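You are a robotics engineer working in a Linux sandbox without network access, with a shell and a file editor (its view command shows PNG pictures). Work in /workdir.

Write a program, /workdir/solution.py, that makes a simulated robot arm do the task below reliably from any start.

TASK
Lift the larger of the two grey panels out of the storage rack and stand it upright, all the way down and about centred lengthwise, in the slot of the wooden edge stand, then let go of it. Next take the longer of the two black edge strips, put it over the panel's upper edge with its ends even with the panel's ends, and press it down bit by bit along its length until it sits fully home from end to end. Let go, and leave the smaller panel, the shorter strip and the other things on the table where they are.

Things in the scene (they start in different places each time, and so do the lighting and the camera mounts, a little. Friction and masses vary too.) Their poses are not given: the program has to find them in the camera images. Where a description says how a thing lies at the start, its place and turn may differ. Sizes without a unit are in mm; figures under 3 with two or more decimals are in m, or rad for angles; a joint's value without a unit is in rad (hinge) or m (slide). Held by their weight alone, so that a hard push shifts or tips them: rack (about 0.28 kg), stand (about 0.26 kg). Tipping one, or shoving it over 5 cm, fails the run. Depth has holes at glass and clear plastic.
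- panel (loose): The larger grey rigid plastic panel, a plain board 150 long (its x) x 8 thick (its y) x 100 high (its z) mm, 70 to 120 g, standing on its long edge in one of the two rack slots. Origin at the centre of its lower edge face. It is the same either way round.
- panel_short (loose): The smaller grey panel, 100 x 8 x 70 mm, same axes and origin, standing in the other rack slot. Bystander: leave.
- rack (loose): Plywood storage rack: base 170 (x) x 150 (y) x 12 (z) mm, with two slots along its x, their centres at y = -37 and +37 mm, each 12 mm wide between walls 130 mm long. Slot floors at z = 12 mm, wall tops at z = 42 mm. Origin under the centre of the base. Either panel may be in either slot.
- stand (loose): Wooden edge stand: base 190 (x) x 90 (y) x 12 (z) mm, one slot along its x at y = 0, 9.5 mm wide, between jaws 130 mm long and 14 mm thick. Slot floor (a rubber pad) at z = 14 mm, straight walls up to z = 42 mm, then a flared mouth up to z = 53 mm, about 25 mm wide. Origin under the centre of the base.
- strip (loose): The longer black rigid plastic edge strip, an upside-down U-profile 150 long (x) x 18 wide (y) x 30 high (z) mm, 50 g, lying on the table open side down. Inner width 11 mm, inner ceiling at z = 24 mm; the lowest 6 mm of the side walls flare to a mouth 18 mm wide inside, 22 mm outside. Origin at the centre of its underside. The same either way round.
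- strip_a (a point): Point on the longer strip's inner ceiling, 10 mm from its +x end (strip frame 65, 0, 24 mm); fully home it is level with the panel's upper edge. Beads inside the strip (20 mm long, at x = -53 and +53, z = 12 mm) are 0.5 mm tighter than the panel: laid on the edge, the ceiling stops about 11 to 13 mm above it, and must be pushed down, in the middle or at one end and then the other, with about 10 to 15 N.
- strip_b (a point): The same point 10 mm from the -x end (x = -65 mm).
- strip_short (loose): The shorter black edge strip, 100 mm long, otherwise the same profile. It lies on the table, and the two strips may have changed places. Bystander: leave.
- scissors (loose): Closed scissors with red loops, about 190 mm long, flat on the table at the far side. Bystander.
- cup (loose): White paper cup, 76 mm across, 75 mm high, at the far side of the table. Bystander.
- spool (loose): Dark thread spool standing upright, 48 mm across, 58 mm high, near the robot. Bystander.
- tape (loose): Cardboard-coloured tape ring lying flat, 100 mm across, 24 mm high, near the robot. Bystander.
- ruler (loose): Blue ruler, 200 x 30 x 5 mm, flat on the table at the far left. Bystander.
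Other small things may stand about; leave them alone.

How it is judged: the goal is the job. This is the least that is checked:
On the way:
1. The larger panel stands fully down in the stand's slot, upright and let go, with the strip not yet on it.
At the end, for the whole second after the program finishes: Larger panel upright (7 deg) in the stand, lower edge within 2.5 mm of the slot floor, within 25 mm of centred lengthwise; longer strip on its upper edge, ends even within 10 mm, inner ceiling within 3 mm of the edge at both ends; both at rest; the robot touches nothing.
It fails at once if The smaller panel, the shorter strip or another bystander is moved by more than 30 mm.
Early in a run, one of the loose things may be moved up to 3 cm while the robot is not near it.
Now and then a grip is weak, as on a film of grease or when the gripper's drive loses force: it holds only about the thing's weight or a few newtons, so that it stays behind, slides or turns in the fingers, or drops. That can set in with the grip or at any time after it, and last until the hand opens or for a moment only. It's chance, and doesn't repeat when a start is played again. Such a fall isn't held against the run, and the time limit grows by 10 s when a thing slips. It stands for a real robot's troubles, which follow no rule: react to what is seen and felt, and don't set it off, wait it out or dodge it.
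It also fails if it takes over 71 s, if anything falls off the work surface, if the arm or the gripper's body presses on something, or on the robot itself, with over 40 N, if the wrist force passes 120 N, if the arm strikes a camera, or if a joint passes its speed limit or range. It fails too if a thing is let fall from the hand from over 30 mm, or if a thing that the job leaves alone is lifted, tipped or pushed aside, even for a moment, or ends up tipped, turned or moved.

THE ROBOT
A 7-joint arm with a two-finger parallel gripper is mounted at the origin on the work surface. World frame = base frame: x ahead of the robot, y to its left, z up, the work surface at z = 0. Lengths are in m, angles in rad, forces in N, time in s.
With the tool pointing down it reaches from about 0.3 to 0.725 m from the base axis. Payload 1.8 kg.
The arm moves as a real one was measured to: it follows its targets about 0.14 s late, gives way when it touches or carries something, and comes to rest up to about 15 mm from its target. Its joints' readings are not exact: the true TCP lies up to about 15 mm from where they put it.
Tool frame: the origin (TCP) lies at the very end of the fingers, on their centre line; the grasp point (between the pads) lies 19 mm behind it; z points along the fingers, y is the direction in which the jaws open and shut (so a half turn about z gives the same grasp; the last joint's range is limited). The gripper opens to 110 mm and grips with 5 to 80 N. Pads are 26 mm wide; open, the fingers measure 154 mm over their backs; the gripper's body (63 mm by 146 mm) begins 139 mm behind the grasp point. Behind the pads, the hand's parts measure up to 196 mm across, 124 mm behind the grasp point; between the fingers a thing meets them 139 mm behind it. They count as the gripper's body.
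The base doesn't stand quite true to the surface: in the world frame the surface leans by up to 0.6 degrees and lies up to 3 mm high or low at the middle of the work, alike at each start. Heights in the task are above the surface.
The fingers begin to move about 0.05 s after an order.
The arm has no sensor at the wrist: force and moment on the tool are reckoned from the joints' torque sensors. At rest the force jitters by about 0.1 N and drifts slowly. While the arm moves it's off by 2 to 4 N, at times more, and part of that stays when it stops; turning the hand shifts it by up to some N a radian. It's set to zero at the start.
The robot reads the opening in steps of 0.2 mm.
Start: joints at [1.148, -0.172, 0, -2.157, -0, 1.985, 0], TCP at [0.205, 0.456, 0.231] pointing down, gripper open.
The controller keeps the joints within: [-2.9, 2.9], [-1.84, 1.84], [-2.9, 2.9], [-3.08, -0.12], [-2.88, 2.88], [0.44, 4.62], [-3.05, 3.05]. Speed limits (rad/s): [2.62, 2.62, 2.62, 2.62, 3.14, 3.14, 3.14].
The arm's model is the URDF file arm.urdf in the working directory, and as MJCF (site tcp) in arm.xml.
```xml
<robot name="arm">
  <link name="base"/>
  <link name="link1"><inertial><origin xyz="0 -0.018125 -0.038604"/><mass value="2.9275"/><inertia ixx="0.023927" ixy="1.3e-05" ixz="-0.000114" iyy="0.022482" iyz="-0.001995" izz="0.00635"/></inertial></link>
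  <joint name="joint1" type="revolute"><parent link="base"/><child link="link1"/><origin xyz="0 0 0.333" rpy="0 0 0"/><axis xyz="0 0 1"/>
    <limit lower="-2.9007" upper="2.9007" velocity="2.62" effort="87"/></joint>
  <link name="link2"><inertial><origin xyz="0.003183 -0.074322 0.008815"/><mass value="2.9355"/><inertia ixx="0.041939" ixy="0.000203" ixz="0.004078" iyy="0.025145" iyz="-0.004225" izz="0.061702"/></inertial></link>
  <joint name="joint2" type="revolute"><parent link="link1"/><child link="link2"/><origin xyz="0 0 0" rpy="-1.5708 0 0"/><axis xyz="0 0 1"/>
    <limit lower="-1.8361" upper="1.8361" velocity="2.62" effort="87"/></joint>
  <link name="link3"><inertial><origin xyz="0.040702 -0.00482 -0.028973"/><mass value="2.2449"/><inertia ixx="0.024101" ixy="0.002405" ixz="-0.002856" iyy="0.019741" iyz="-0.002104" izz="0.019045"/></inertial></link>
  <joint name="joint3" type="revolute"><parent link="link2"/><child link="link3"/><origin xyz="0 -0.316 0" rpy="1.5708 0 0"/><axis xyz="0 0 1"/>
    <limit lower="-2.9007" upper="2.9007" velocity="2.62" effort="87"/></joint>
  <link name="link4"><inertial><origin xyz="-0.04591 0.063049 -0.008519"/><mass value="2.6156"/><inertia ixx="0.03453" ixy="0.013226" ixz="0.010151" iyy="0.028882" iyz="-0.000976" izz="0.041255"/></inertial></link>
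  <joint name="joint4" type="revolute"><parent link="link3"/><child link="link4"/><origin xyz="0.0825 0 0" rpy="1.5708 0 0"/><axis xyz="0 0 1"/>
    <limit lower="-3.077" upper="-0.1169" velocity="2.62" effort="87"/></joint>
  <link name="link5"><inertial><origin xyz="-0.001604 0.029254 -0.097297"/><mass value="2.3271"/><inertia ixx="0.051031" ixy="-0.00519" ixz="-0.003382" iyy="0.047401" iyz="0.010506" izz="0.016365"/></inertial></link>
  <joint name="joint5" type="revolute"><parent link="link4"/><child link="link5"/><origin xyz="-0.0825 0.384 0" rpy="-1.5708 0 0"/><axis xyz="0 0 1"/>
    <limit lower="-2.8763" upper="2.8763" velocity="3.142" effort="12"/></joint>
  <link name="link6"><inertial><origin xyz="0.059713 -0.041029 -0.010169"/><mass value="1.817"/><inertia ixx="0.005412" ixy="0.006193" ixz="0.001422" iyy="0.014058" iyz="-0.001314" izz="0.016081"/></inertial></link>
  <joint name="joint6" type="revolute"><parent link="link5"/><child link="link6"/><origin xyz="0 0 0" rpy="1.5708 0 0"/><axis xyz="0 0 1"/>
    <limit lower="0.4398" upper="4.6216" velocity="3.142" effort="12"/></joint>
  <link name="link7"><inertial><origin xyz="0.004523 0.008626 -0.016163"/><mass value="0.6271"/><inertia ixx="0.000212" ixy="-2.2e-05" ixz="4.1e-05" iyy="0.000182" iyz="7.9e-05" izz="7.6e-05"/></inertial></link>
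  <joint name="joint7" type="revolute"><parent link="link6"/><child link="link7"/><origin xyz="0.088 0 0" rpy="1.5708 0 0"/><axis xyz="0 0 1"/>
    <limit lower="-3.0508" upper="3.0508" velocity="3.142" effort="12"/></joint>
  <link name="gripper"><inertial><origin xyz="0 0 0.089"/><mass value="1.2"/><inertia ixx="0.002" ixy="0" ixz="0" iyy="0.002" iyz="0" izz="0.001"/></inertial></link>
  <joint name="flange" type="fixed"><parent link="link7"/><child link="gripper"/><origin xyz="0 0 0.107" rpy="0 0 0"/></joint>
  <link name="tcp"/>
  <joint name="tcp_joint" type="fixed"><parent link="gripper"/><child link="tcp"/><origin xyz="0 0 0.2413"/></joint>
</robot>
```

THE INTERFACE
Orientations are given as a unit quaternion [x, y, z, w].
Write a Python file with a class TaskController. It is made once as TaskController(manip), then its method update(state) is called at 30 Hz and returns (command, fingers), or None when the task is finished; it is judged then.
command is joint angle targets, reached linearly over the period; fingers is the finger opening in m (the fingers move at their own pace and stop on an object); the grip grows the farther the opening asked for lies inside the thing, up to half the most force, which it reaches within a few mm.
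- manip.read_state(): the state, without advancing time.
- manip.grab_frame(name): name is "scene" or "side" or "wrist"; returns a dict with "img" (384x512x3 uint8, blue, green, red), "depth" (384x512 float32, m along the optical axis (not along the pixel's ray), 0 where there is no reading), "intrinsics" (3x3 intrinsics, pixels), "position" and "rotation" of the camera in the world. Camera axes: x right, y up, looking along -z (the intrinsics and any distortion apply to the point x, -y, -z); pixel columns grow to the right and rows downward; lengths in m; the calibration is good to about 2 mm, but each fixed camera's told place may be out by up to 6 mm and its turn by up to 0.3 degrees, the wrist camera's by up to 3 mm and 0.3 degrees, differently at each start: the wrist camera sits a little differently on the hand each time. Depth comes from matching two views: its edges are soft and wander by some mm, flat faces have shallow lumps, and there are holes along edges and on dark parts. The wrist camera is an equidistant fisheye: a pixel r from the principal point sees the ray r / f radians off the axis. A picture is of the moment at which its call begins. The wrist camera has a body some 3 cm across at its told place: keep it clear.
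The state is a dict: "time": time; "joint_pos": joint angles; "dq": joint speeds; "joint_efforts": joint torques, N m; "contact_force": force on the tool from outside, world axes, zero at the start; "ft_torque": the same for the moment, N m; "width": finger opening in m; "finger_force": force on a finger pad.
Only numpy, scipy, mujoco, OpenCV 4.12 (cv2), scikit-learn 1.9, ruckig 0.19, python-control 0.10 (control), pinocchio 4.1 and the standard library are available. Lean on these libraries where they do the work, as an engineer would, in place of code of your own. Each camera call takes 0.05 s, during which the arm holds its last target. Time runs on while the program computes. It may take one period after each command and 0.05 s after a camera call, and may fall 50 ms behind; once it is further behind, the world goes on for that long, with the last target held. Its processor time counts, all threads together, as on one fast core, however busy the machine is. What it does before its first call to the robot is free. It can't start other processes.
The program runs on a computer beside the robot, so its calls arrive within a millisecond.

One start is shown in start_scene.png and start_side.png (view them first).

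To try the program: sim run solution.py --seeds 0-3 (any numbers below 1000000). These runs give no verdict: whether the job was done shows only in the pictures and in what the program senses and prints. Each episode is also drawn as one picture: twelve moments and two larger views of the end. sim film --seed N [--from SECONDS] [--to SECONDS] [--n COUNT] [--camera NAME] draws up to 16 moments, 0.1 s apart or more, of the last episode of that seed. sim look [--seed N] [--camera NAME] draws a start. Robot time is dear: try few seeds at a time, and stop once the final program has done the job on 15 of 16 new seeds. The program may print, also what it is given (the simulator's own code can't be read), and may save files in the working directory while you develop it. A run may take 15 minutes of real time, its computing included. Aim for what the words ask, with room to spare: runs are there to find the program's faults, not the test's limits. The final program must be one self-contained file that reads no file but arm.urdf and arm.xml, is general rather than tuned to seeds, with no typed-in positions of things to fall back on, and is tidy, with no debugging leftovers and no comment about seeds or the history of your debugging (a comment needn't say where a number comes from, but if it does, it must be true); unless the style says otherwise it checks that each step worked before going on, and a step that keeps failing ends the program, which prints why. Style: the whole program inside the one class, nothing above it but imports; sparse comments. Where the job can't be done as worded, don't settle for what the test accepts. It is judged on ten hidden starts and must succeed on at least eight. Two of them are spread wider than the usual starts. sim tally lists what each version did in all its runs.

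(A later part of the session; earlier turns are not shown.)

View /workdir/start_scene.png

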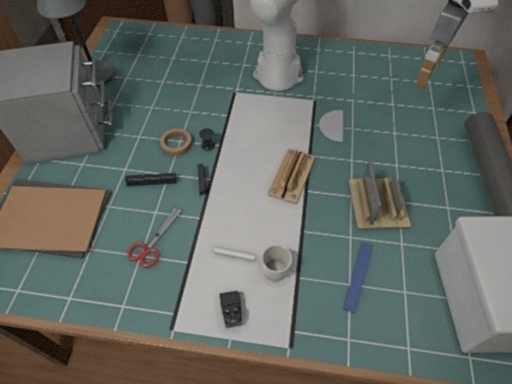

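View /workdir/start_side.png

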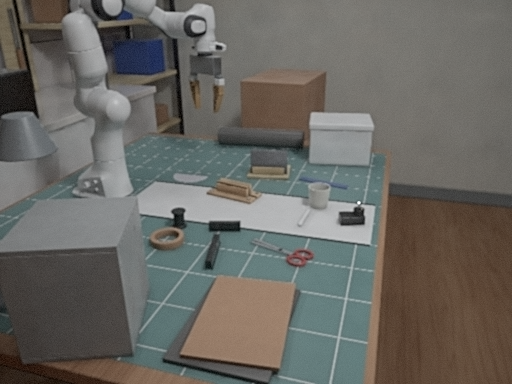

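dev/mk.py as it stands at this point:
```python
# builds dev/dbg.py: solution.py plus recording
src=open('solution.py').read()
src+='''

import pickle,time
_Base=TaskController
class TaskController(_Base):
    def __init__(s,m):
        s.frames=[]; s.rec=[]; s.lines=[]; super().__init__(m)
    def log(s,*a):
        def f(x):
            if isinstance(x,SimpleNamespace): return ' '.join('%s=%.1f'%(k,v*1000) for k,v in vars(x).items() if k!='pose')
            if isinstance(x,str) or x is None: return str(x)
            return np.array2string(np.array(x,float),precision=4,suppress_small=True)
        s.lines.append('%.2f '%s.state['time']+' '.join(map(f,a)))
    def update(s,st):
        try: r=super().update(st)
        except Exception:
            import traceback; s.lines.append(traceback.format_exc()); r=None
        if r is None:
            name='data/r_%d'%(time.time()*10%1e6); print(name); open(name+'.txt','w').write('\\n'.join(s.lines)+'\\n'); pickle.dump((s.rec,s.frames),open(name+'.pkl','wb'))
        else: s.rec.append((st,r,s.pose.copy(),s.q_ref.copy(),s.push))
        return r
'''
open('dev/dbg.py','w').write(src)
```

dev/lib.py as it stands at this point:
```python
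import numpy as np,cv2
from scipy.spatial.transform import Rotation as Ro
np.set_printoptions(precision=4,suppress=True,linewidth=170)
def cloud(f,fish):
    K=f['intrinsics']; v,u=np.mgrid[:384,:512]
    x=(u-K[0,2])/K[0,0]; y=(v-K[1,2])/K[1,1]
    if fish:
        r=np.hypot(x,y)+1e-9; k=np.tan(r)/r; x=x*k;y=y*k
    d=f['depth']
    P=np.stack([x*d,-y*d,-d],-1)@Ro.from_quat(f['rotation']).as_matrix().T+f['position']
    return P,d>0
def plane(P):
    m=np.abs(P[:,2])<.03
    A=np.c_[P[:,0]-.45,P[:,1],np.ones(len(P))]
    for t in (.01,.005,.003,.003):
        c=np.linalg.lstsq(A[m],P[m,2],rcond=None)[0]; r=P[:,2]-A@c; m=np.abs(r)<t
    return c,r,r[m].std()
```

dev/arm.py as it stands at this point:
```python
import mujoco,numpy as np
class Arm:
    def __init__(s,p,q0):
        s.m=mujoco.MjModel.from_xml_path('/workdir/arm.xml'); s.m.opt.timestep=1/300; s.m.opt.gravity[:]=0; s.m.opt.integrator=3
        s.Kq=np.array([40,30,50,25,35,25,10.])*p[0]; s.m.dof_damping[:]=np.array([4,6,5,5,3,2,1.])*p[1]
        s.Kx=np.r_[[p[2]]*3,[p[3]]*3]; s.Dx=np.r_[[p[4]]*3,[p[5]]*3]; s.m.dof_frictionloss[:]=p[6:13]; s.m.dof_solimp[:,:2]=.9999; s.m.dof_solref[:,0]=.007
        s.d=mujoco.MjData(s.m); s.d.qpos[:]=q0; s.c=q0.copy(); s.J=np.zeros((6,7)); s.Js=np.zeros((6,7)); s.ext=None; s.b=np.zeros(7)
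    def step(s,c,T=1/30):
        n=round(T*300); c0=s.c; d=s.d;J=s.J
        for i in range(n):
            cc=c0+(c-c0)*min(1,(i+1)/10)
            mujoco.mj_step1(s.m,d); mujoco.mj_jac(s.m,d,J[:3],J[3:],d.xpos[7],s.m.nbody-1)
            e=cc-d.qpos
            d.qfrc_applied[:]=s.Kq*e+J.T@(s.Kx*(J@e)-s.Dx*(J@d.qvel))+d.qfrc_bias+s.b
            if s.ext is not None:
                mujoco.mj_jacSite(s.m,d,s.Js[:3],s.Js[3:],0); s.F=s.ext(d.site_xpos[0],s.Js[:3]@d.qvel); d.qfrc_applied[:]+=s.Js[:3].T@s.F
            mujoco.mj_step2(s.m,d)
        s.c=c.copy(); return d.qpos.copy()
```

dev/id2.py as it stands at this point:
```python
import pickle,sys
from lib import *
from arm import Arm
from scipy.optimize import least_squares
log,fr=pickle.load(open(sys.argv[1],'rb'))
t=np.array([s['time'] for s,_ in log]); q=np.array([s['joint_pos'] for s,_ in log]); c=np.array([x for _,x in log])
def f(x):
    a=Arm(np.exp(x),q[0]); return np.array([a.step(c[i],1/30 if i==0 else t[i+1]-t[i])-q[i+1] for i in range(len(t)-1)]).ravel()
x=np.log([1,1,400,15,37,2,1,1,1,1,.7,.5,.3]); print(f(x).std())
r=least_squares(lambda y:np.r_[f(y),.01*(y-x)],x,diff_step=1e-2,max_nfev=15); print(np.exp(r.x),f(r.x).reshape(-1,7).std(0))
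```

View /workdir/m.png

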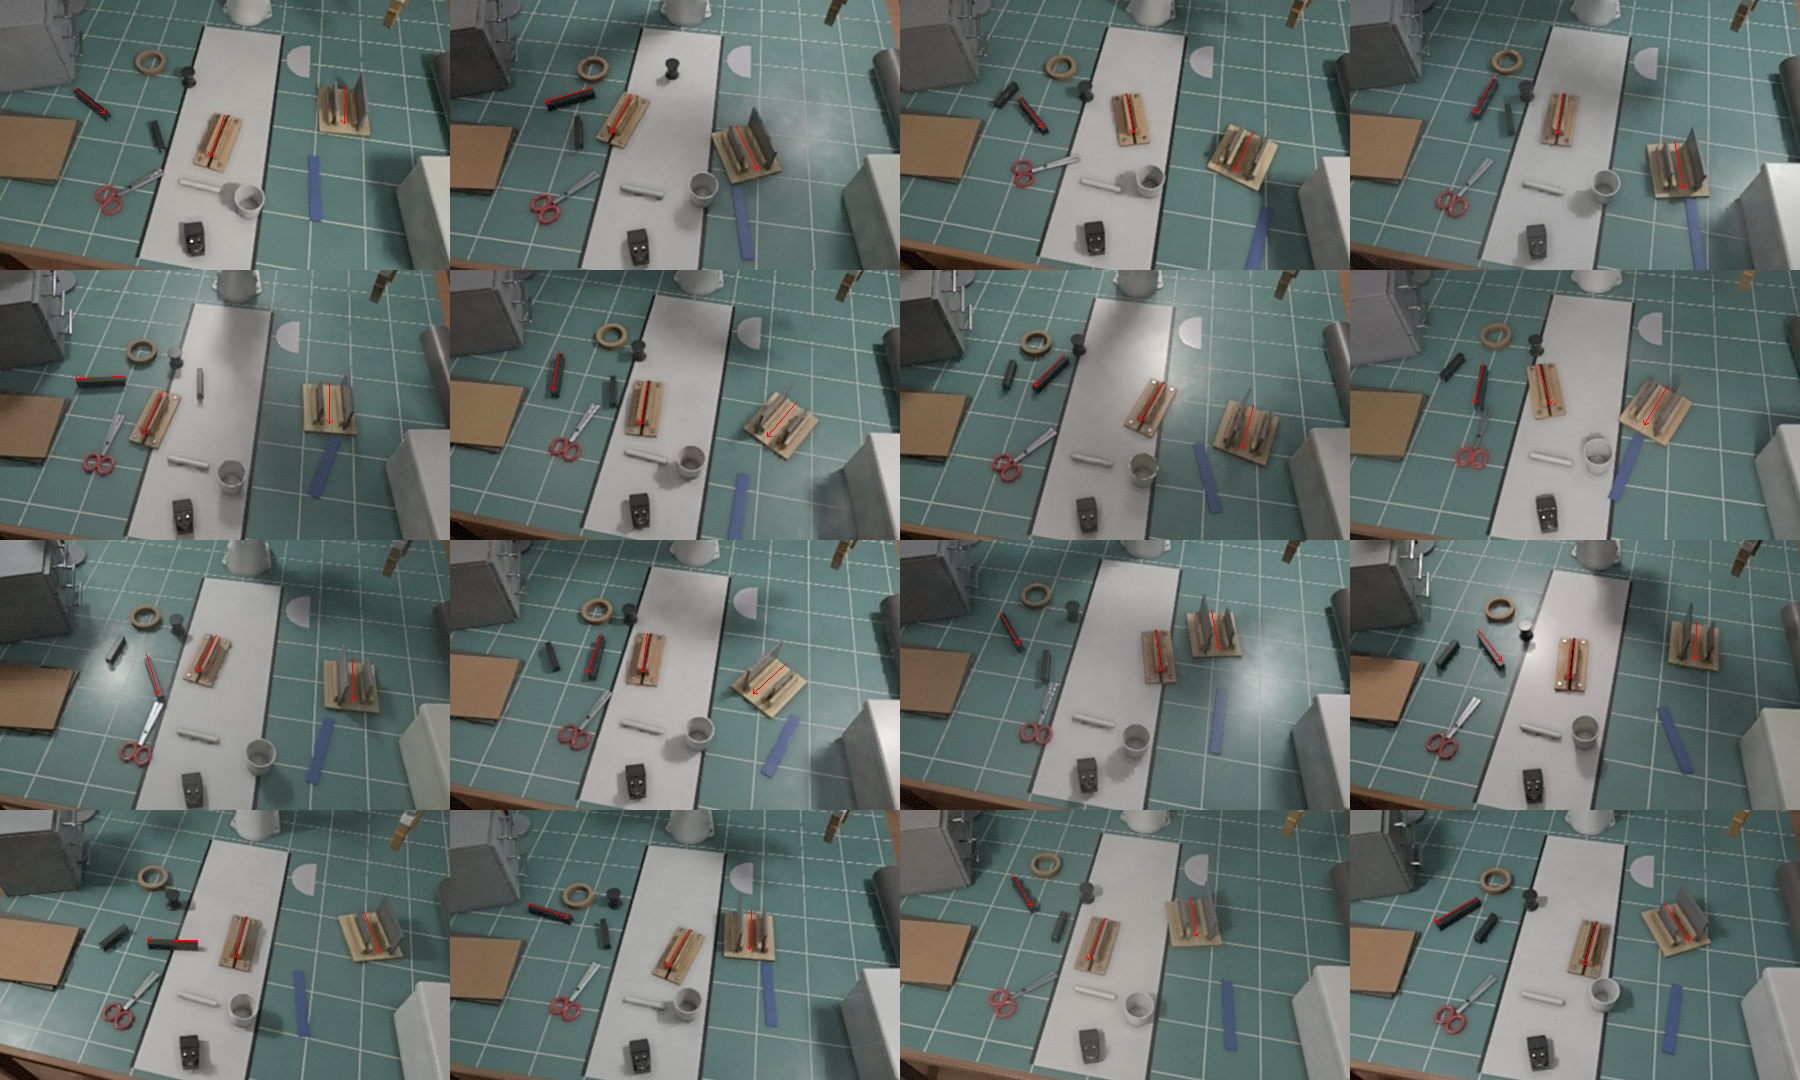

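```bash
cd /workdir; cat > dev/go.sh <<'E'
python dev/mk.py; sim run dev/dbg.py --seeds $1 > dev/out.txt; while IFS= read -r l; do echo "$l"; f=$(echo "$l" | grep -o 'data/r_[0-9]*'); [ -n "$f" ] && [ -z "$2" ] && cat $f.txt; done < dev/out.txt; true
E
time bash dev/go.sh 1
```

```text
seed 1: ran (30.1 s, 0.33 s of it while the program computed)
  peaks (forces smoothed over 0.04 s; joint_speed as a share of its limit): {'wrist_N': 28.18, 'joint_speed': 0.5}
  printed:
    done
    data/r_227037
0.00 hand [ 0.     -0.0017  0.    ]
0.00 rack 0.8839 0.5754 0.2437 0.4189
0.00 stand 0.8954 0.5086 -0.129 -0.3142
0.00 strip 0.8649 0.4627 -0.3033 -1.0472
1.90   bar x=8.0 y=37.8 top=111.2 slope=-0.0 yaw=3.4 length=148.9 width=7.6
3.18   bar x=2.2 y=1.9 top=111.2 slope=-1.4 yaw=3.7 length=149.5 width=6.0
3.18 panel -0.0732 0.4088 0.1225
6.03 grip 0.006 39.9996
6.30   held x=-0.4 y=0.4 top=49.8 slope=-2.4 yaw=3.1 length=55.0 width=7.4 0.006 39.9996
8.08   held x=-0.4 y=0.4 top=49.5 slope=2.3 yaw=6.5 length=55.1 width=6.9 0.006 40.0001
8.08   stand 0.805 [ 0.0051 -0.0157  0.0698] [ 0.0073 -0.0137  0.0613] 293. 0.0006 -0.0005
10.53 press 8. 7.7946 8.2435 11. 0.005 [-6.0993  1.0305  6.8187]
10.67 inserted [ 0.0003 -0.0002 -0.0008]
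12.10   bar x=0.5 y=0.1 top=113.1 slope=1.3 yaw=0.4 length=148.2 width=6.8
12.10 panel 0.0006 0.0003 0.1136
13.72   bar x=6.0 y=11.6 top=29.6 slope=0.0 yaw=-9.3 length=150.7 width=17.2
13.72   bar x=14.6 y=128.8 top=29.5 slope=1.4 yaw=1350.5 length=82.1 width=18.0
13.72   bar x=-87.3 y=-66.9 top=22.9 slope=-0.9 yaw=-136.7 length=100.9 width=68.3
13.72   bar x=-60.3 y=144.0 top=38.1 slope=-32.6 yaw=970.1 length=26.6 width=8.8
13.72   bar x=-133.5 y=70.2 top=38.0 slope=-13.1 yaw=610.5 length=40.2 width=11.7
15.87 grip 0.0159 40.0001
16.13   held x=0.2 y=0.3 top=19.7 slope=0.0 yaw=1.0 length=55.9 width=16.0 0.0159 40.
17.62   held x=0.2 y=0.5 top=19.5 slope=0.4 yaw=5.5 length=56.0 width=16.5 0.0159 39.9999
19.47 press 6. 5.705 6.0364 14. 0.0058 [-7.1847 -0.6043  5.3976]
19.60 laid [ 0.0001 -0.0003  0.0119]
20.73   bar x=2.3 y=0.9 top=131.5 slope=0.1 yaw=2.4 length=147.7 width=16.2
20.73 laid [0.0003 0.0002 0.0184]
22.55 press 20. 29.5977 12.8953 18. 0.0108 [-14.382    2.7338  27.8893]
24.78 press 20. 19.9866 14.9718 15. 0.0107 [-11.0936   2.9135  18.1714]
27.32 press 20. 20.4683 15.3089 15. 0.0103 [-12.0012   1.4618  18.1296]
28.75   bar x=17.2 y=3.7 top=125.1 slope=78.6 yaw=-0.4 length=148.8 width=17.0
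28.75 end [0.0152 0.003  0.0119]
seed 1 drawn, picture: /workdir/pics/film_18_1.png
1 run

real	0m50.588s
user	0m0.063s
sys	0m0.014s
```

View /workdir/pics/film_18_1.png

```bash
cd /workdir; cat > dev/pl.py <<'E'
import pickle,sys; sys.path.insert(0,'dev')
from lib import *
from dbg import TaskController as T
import matplotlib; matplotlib.use('Agg'); import matplotlib.pyplot as plt
rec,fr=pickle.load(open(sys.argv[1]+'.pkl','rb')); c=T(None)
t0,t1=map(float,sys.argv[2:4]); rec=[r for r in rec if t0<=r[0]['time']<=t1]
t=np.array([r[0]['time'] for r in rec]); FK=[c.fk(r[0]['joint_pos']) for r in rec]; p=np.array([f[0] for f in FK]); ref=np.array([r[2] for r in rec])
er=np.array([Ro.from_matrix(f[1]@(c.axes(r)*[1,-1,-1]).T).as_rotvec(degrees=True) for f,r in zip(FK,ref)])
fig,ax=plt.subplots(6,1,figsize=(18,15),sharex=True)
ax[0].plot(t,p[:,2],t,ref[:,2]); ax[1].plot(t[1:],(p[1:]-ref[:-1,:3])*1e3); ax[1].set_ylim(-8,8); ax[2].plot(t[1:],er[1:]);ax[2].set_ylim(-2,2)
ax[3].plot(t,[r[0]['contact_force'] for r in rec]); ax[3].plot(t,[r[4] for r in rec],'k'); ax[4].plot(t,[[r[0]['width']*1e3,r[0]['finger_force']] for r in rec]); ax[5].plot(t,[r[0]['dq'] for r in rec])
for a in ax:a.grid()
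plt.tight_layout(); plt.savefig('m.png',dpi=100)
W=[f[1]['img'] for f in fr if f[0]=='wrist' and t0<=f[2]['time']<=t1]; W+=[W[0]*0]*(-len(W)%4)
cv2.imwrite('m2.png',np.vstack([np.hstack(W[i:i+4]) for i in range(0,len(W),4)]))
E
python dev/pl.py data/r_227037 0 31
```

View /workdir/m.png

View /workdir/m2.png

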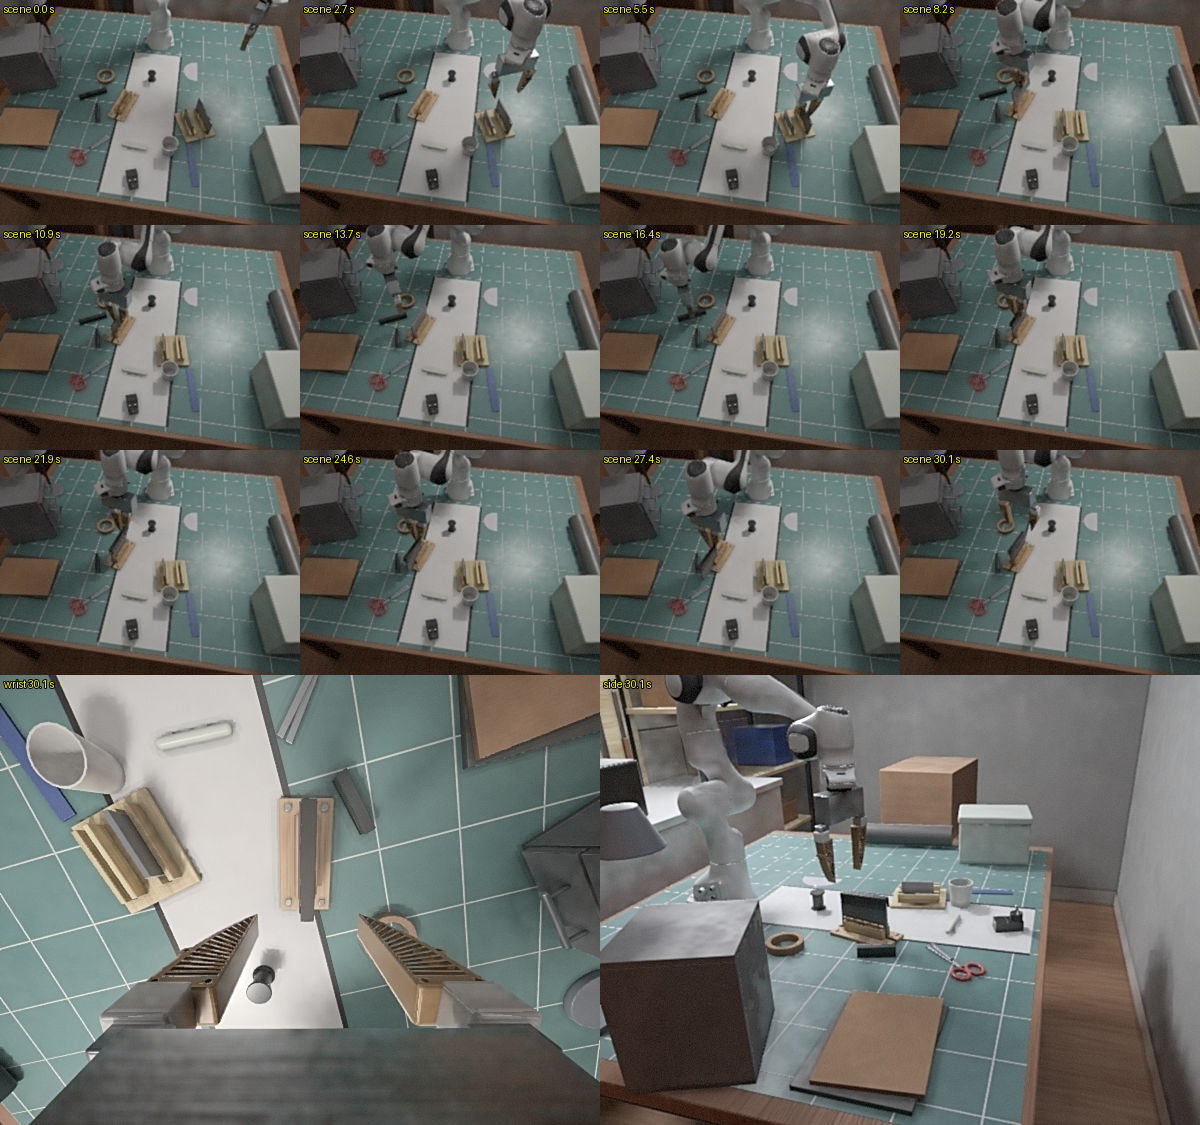

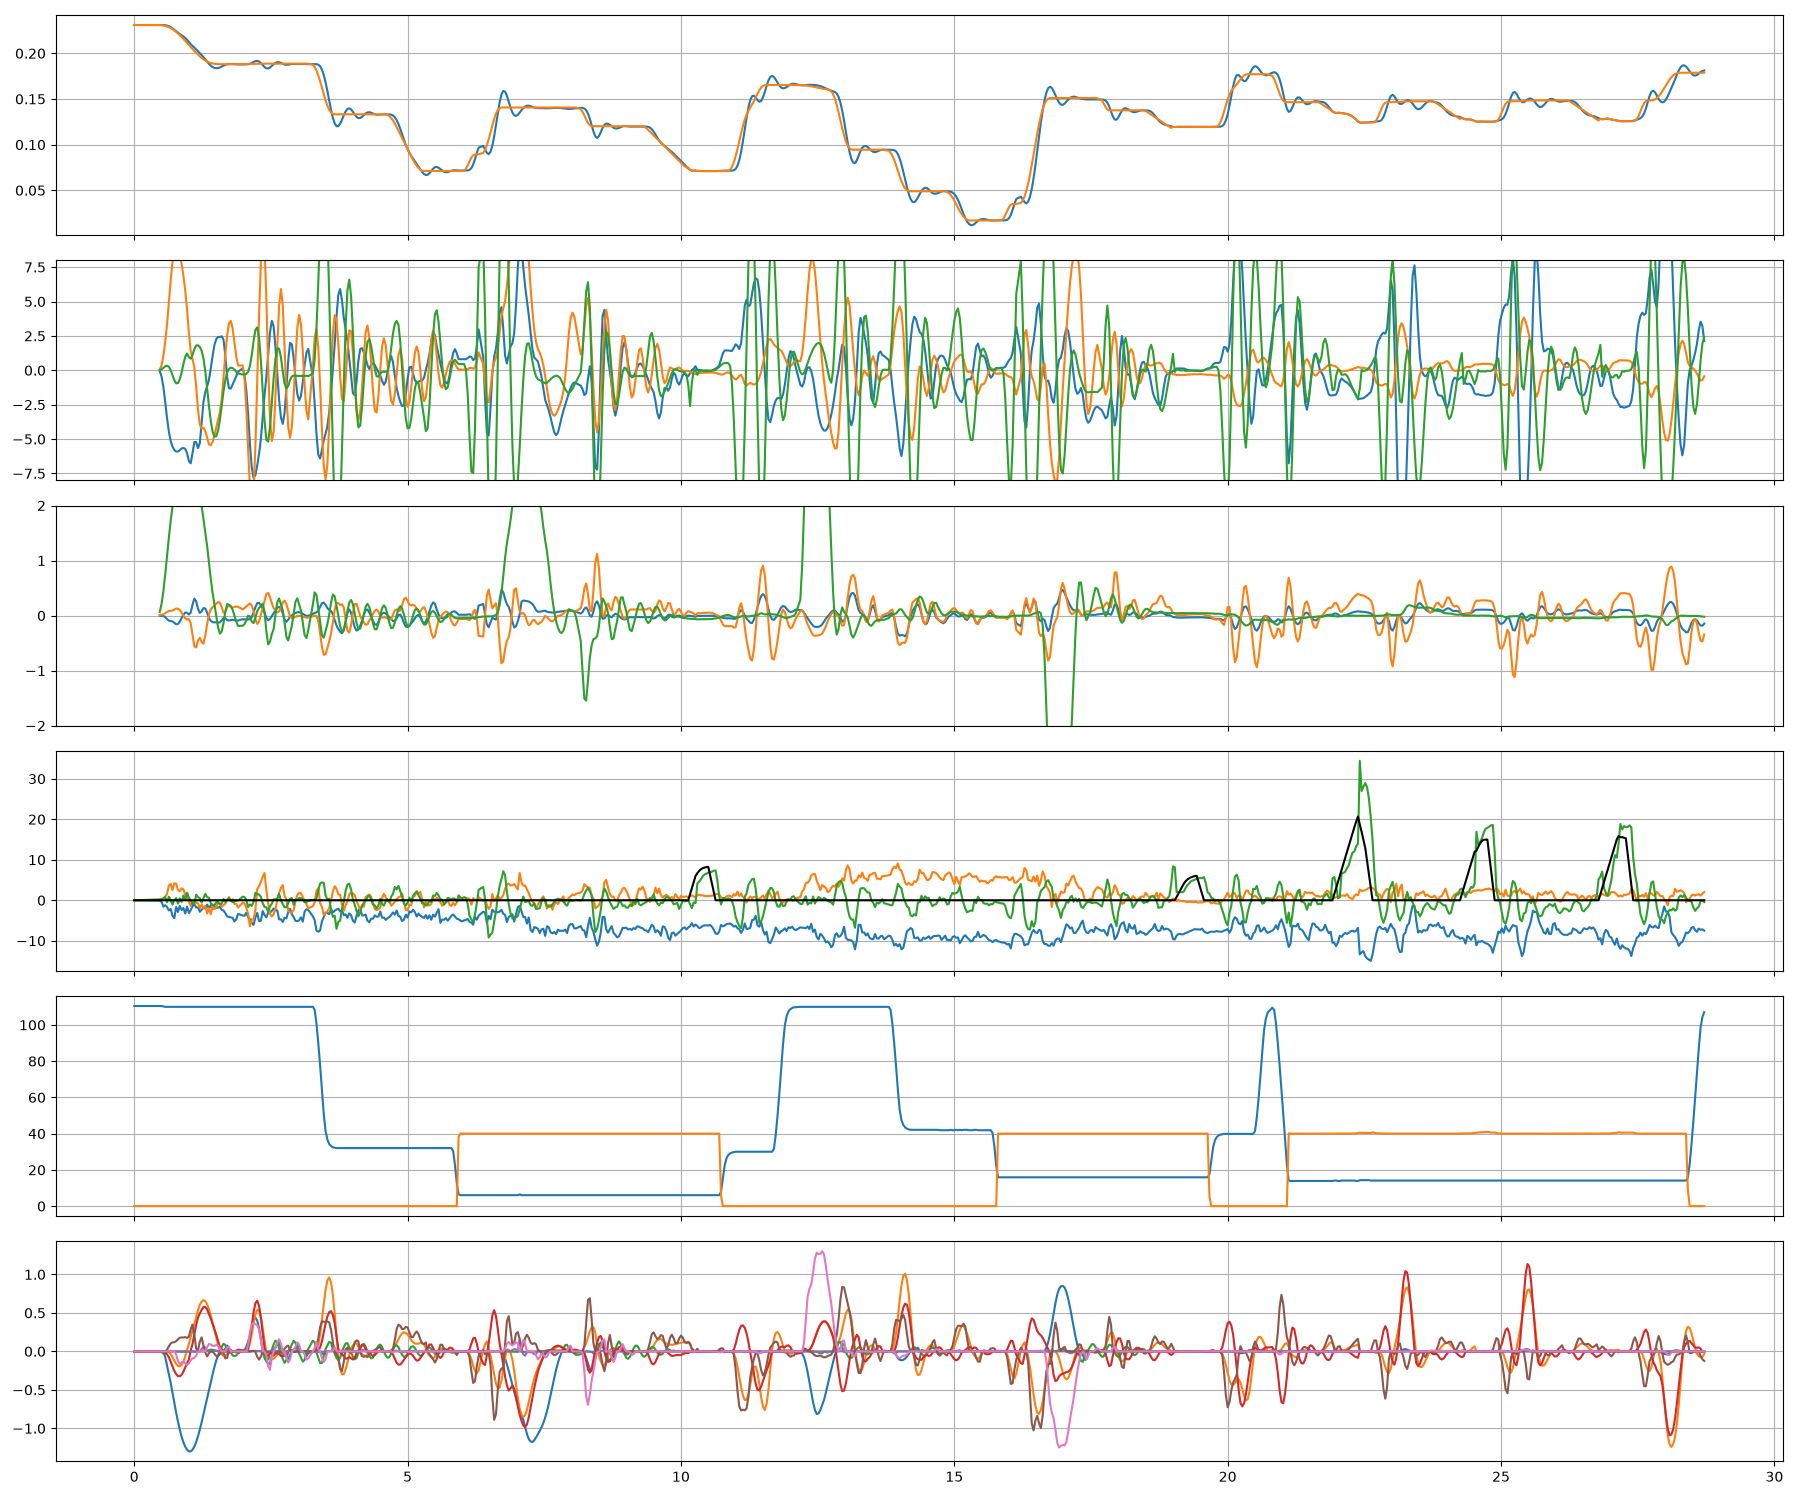

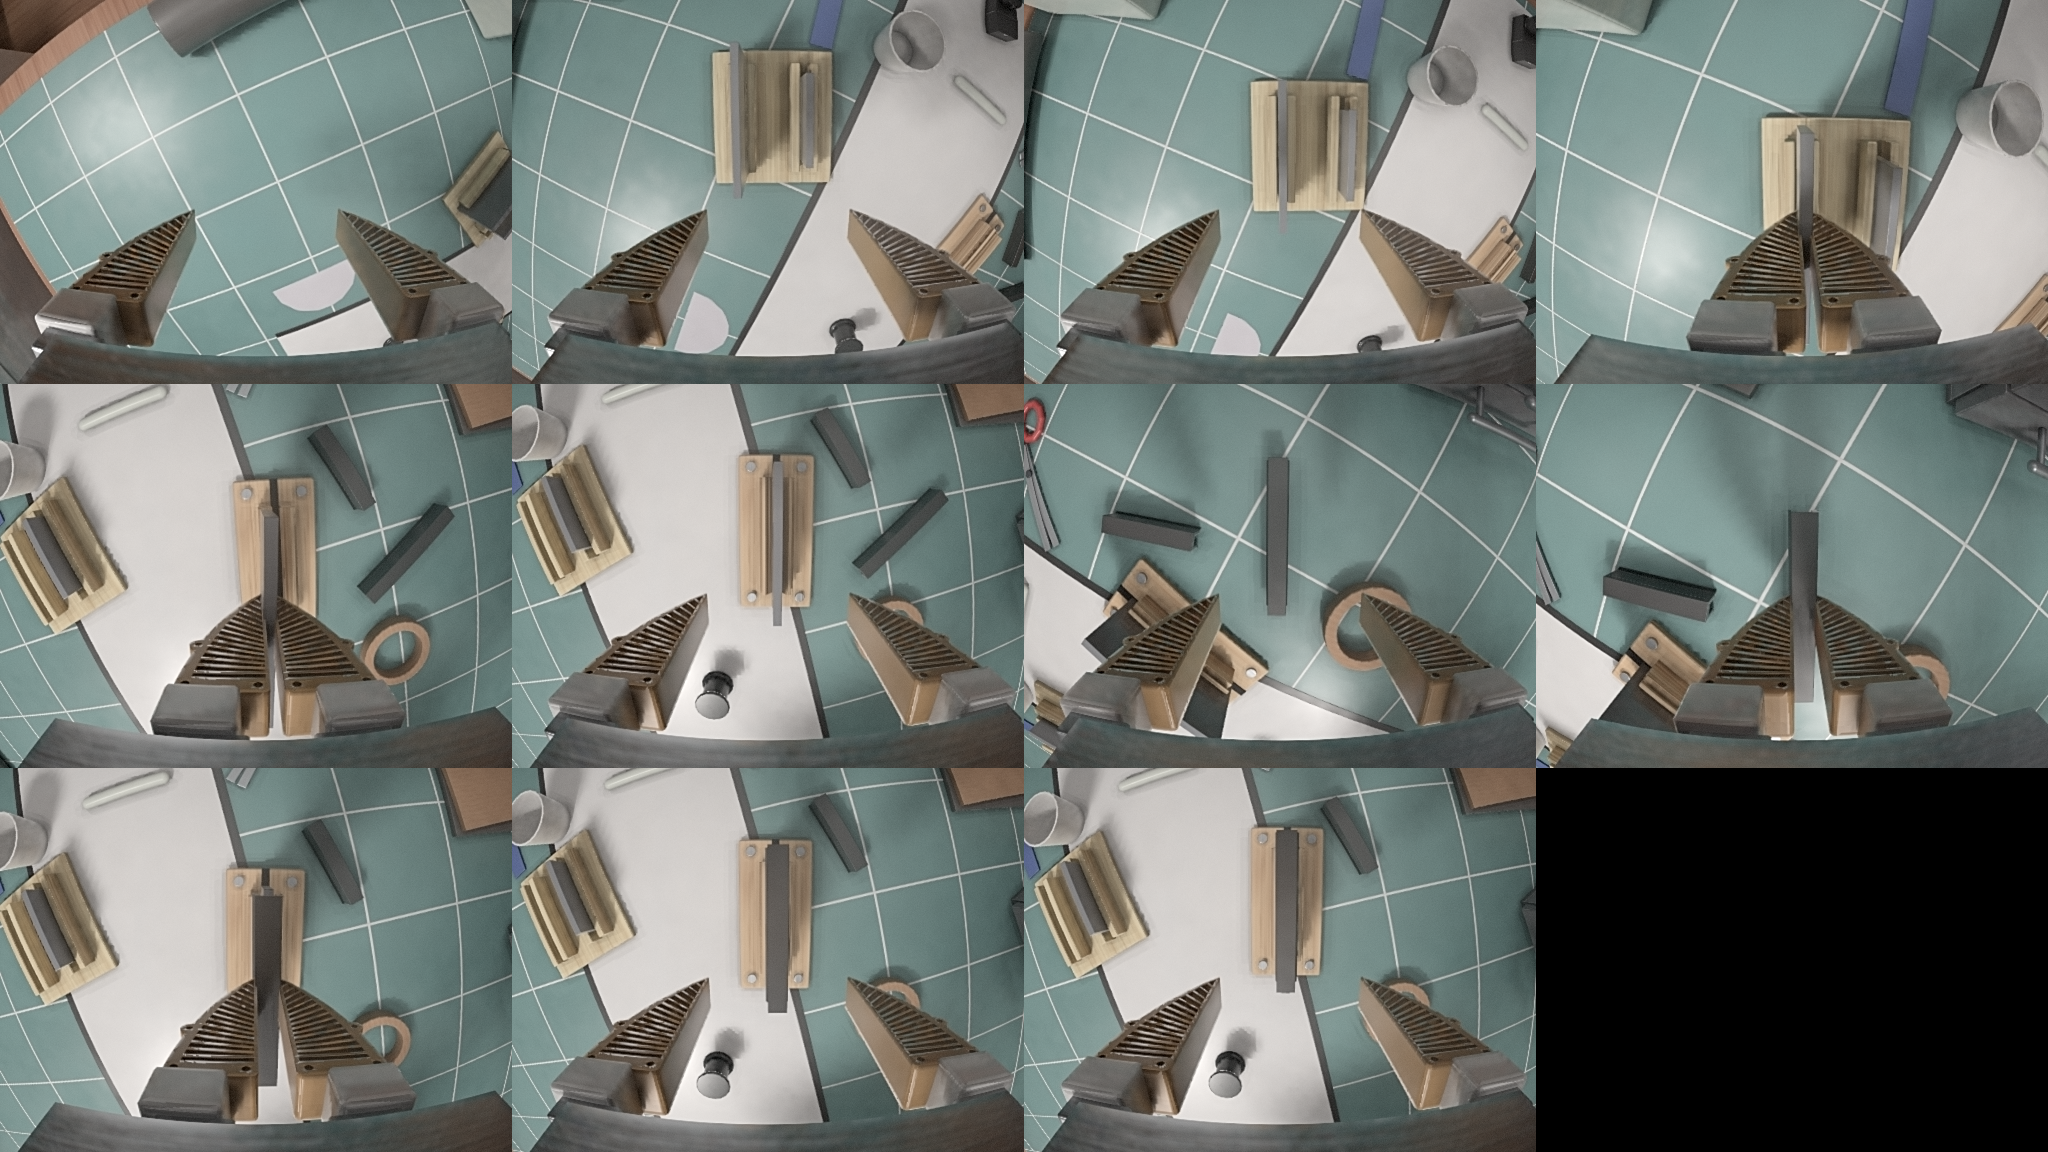

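```bash
cd /workdir; cat > dev/arm.py <<'E'
import mujoco,numpy as np
M=mujoco.MjModel.from_xml_path('/workdir/arm.xml')
import copy
# p: Kq7 D7 fr7 Kx Kr Dx Dr delay tau
class Arm:
    def __init__(s,p,q0,t0=0):
        s.m=copy.copy(M); s.m.opt.timestep=1/300; s.m.opt.gravity[:]=0; s.m.opt.integrator=3
        s.Kq=p[:7]; s.m.dof_damping[:]=p[7:14]; s.m.dof_frictionloss[:]=p[14:21]
        s.Kx=np.r_[[p[21]]*3,[p[22]]*3]; s.Dx=np.r_[[p[23]]*3,[p[24]]*3]; s.delay=p[25]; s.off=p[26]; s.m.dof_solimp[:,:2]=.9999; s.m.dof_solref[:,0]=.007
        s.d=mujoco.MjData(s.m); s.d.qpos[:]=q0; s.h=[q0.copy()]*60; s.J=np.zeros((6,7)); s.b=np.zeros(7)
    def step(s,c,T=1/30):
        n=round(T*300); c0=s.h[-1]; d=s.d;J=s.J; k=int(s.delay*300); a=s.delay*300-k
        for i in range(n):
            s.h.append(c0+(c-c0)*min(1,(i+1)/10)); cc=s.h[-1-k]*(1-a)+s.h[-2-k]*a
            mujoco.mj_step1(s.m,d); mujoco.mj_jac(s.m,d,J[:3],J[3:],d.xpos[7]+d.xmat[8][2::3]*s.off,s.m.nbody-1)
            e=cc-d.qpos
            d.qfrc_applied[:]=s.Kq*e+J.T@(s.Kx*(J@e)-s.Dx*(J@d.qvel))+d.qfrc_bias+s.b
            mujoco.mj_step2(s.m,d)
        return d.qpos.copy()
E
cat > dev/id2.py <<'E'
import pickle,sys,glob
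from lib import *
from arm import Arm
from scipy.optimize import least_squares
from multiprocessing import Pool
rec,fr=pickle.load(open('data/r_227037.pkl','rb'))
t=np.array([r[0]['time'] for r in rec]); q=np.array([r[0]['joint_pos'] for r in rec]); dq=np.array([r[0]['dq'] for r in rec]); c=np.array([r[1][0] for r in rec])
segs=[np.where((t>a)&(t<b))[0] for a,b in((.3,3),(3,5.8),(6.4,9.5),(11,13.5),(13.5,15.7),(16.1,18.5),(19.9,21))]
def f(x):
    E=[]
    for s in segs:
        a=Arm(np.exp(x),q[s[0]]); a.d.qvel[:]=dq[s[0]]; a.h=[c[max(0,s[0]-1)]]*60; e=[]
        for i in s:
            a.step(c[i],t[i+1]-t[i]); e.append(np.r_[(a.d.qpos-q[i+1])*.5,(a.d.qvel-dq[i+1])*.1])
        E+=e
    return np.array(E).ravel()
x=np.log([40,30,50,25,35,25,10,4,6,5,5,3,2,1,1.4,.85,.6,.85,.7,.25,.2,400,10,37,2,.015,.107])
g=lambda y:np.r_[f(y),.005*(y-x)]
def gg(y): return g(y)
P=Pool(4)
def jac(y):
    R=P.map(gg,[y]+[y+.03*e for e in np.eye(len(y))]); return (np.array(R[1:])-R[0]).T/.03
print(f(x).std())
r=least_squares(g,x,jac,max_nfev=25); p=np.exp(r.x); print(p[:21].reshape(3,7),p[21:],f(r.x).reshape(-1,14).std(0)); np.save('dev/p.npy',p)
E
time OMP_NUM_THREADS=1 python dev/id2.py
```

```text
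0.003938962504890278
[[46.4847 29.9036 53.6425 27.1569 32.8617 24.8093  9.3369]
 [ 5.6526  7.3209  8.4106  5.8772  3.276   2.1446  0.9315]
 [ 1.6592  1.1715  0.7238  0.9565  0.7466  0.3358  0.361 ]] [394.3546  13.6162  35.4765   1.8247   0.0233   0.0997] [0.0012 0.0024 0.0007 0.0019 0.0005 0.0007 0.0006 0.0012 0.002  0.0007 0.0017 0.0009 0.0012 0.0008]

real	0m7.503s
user	0m19.332s
sys	0m0.143s
```

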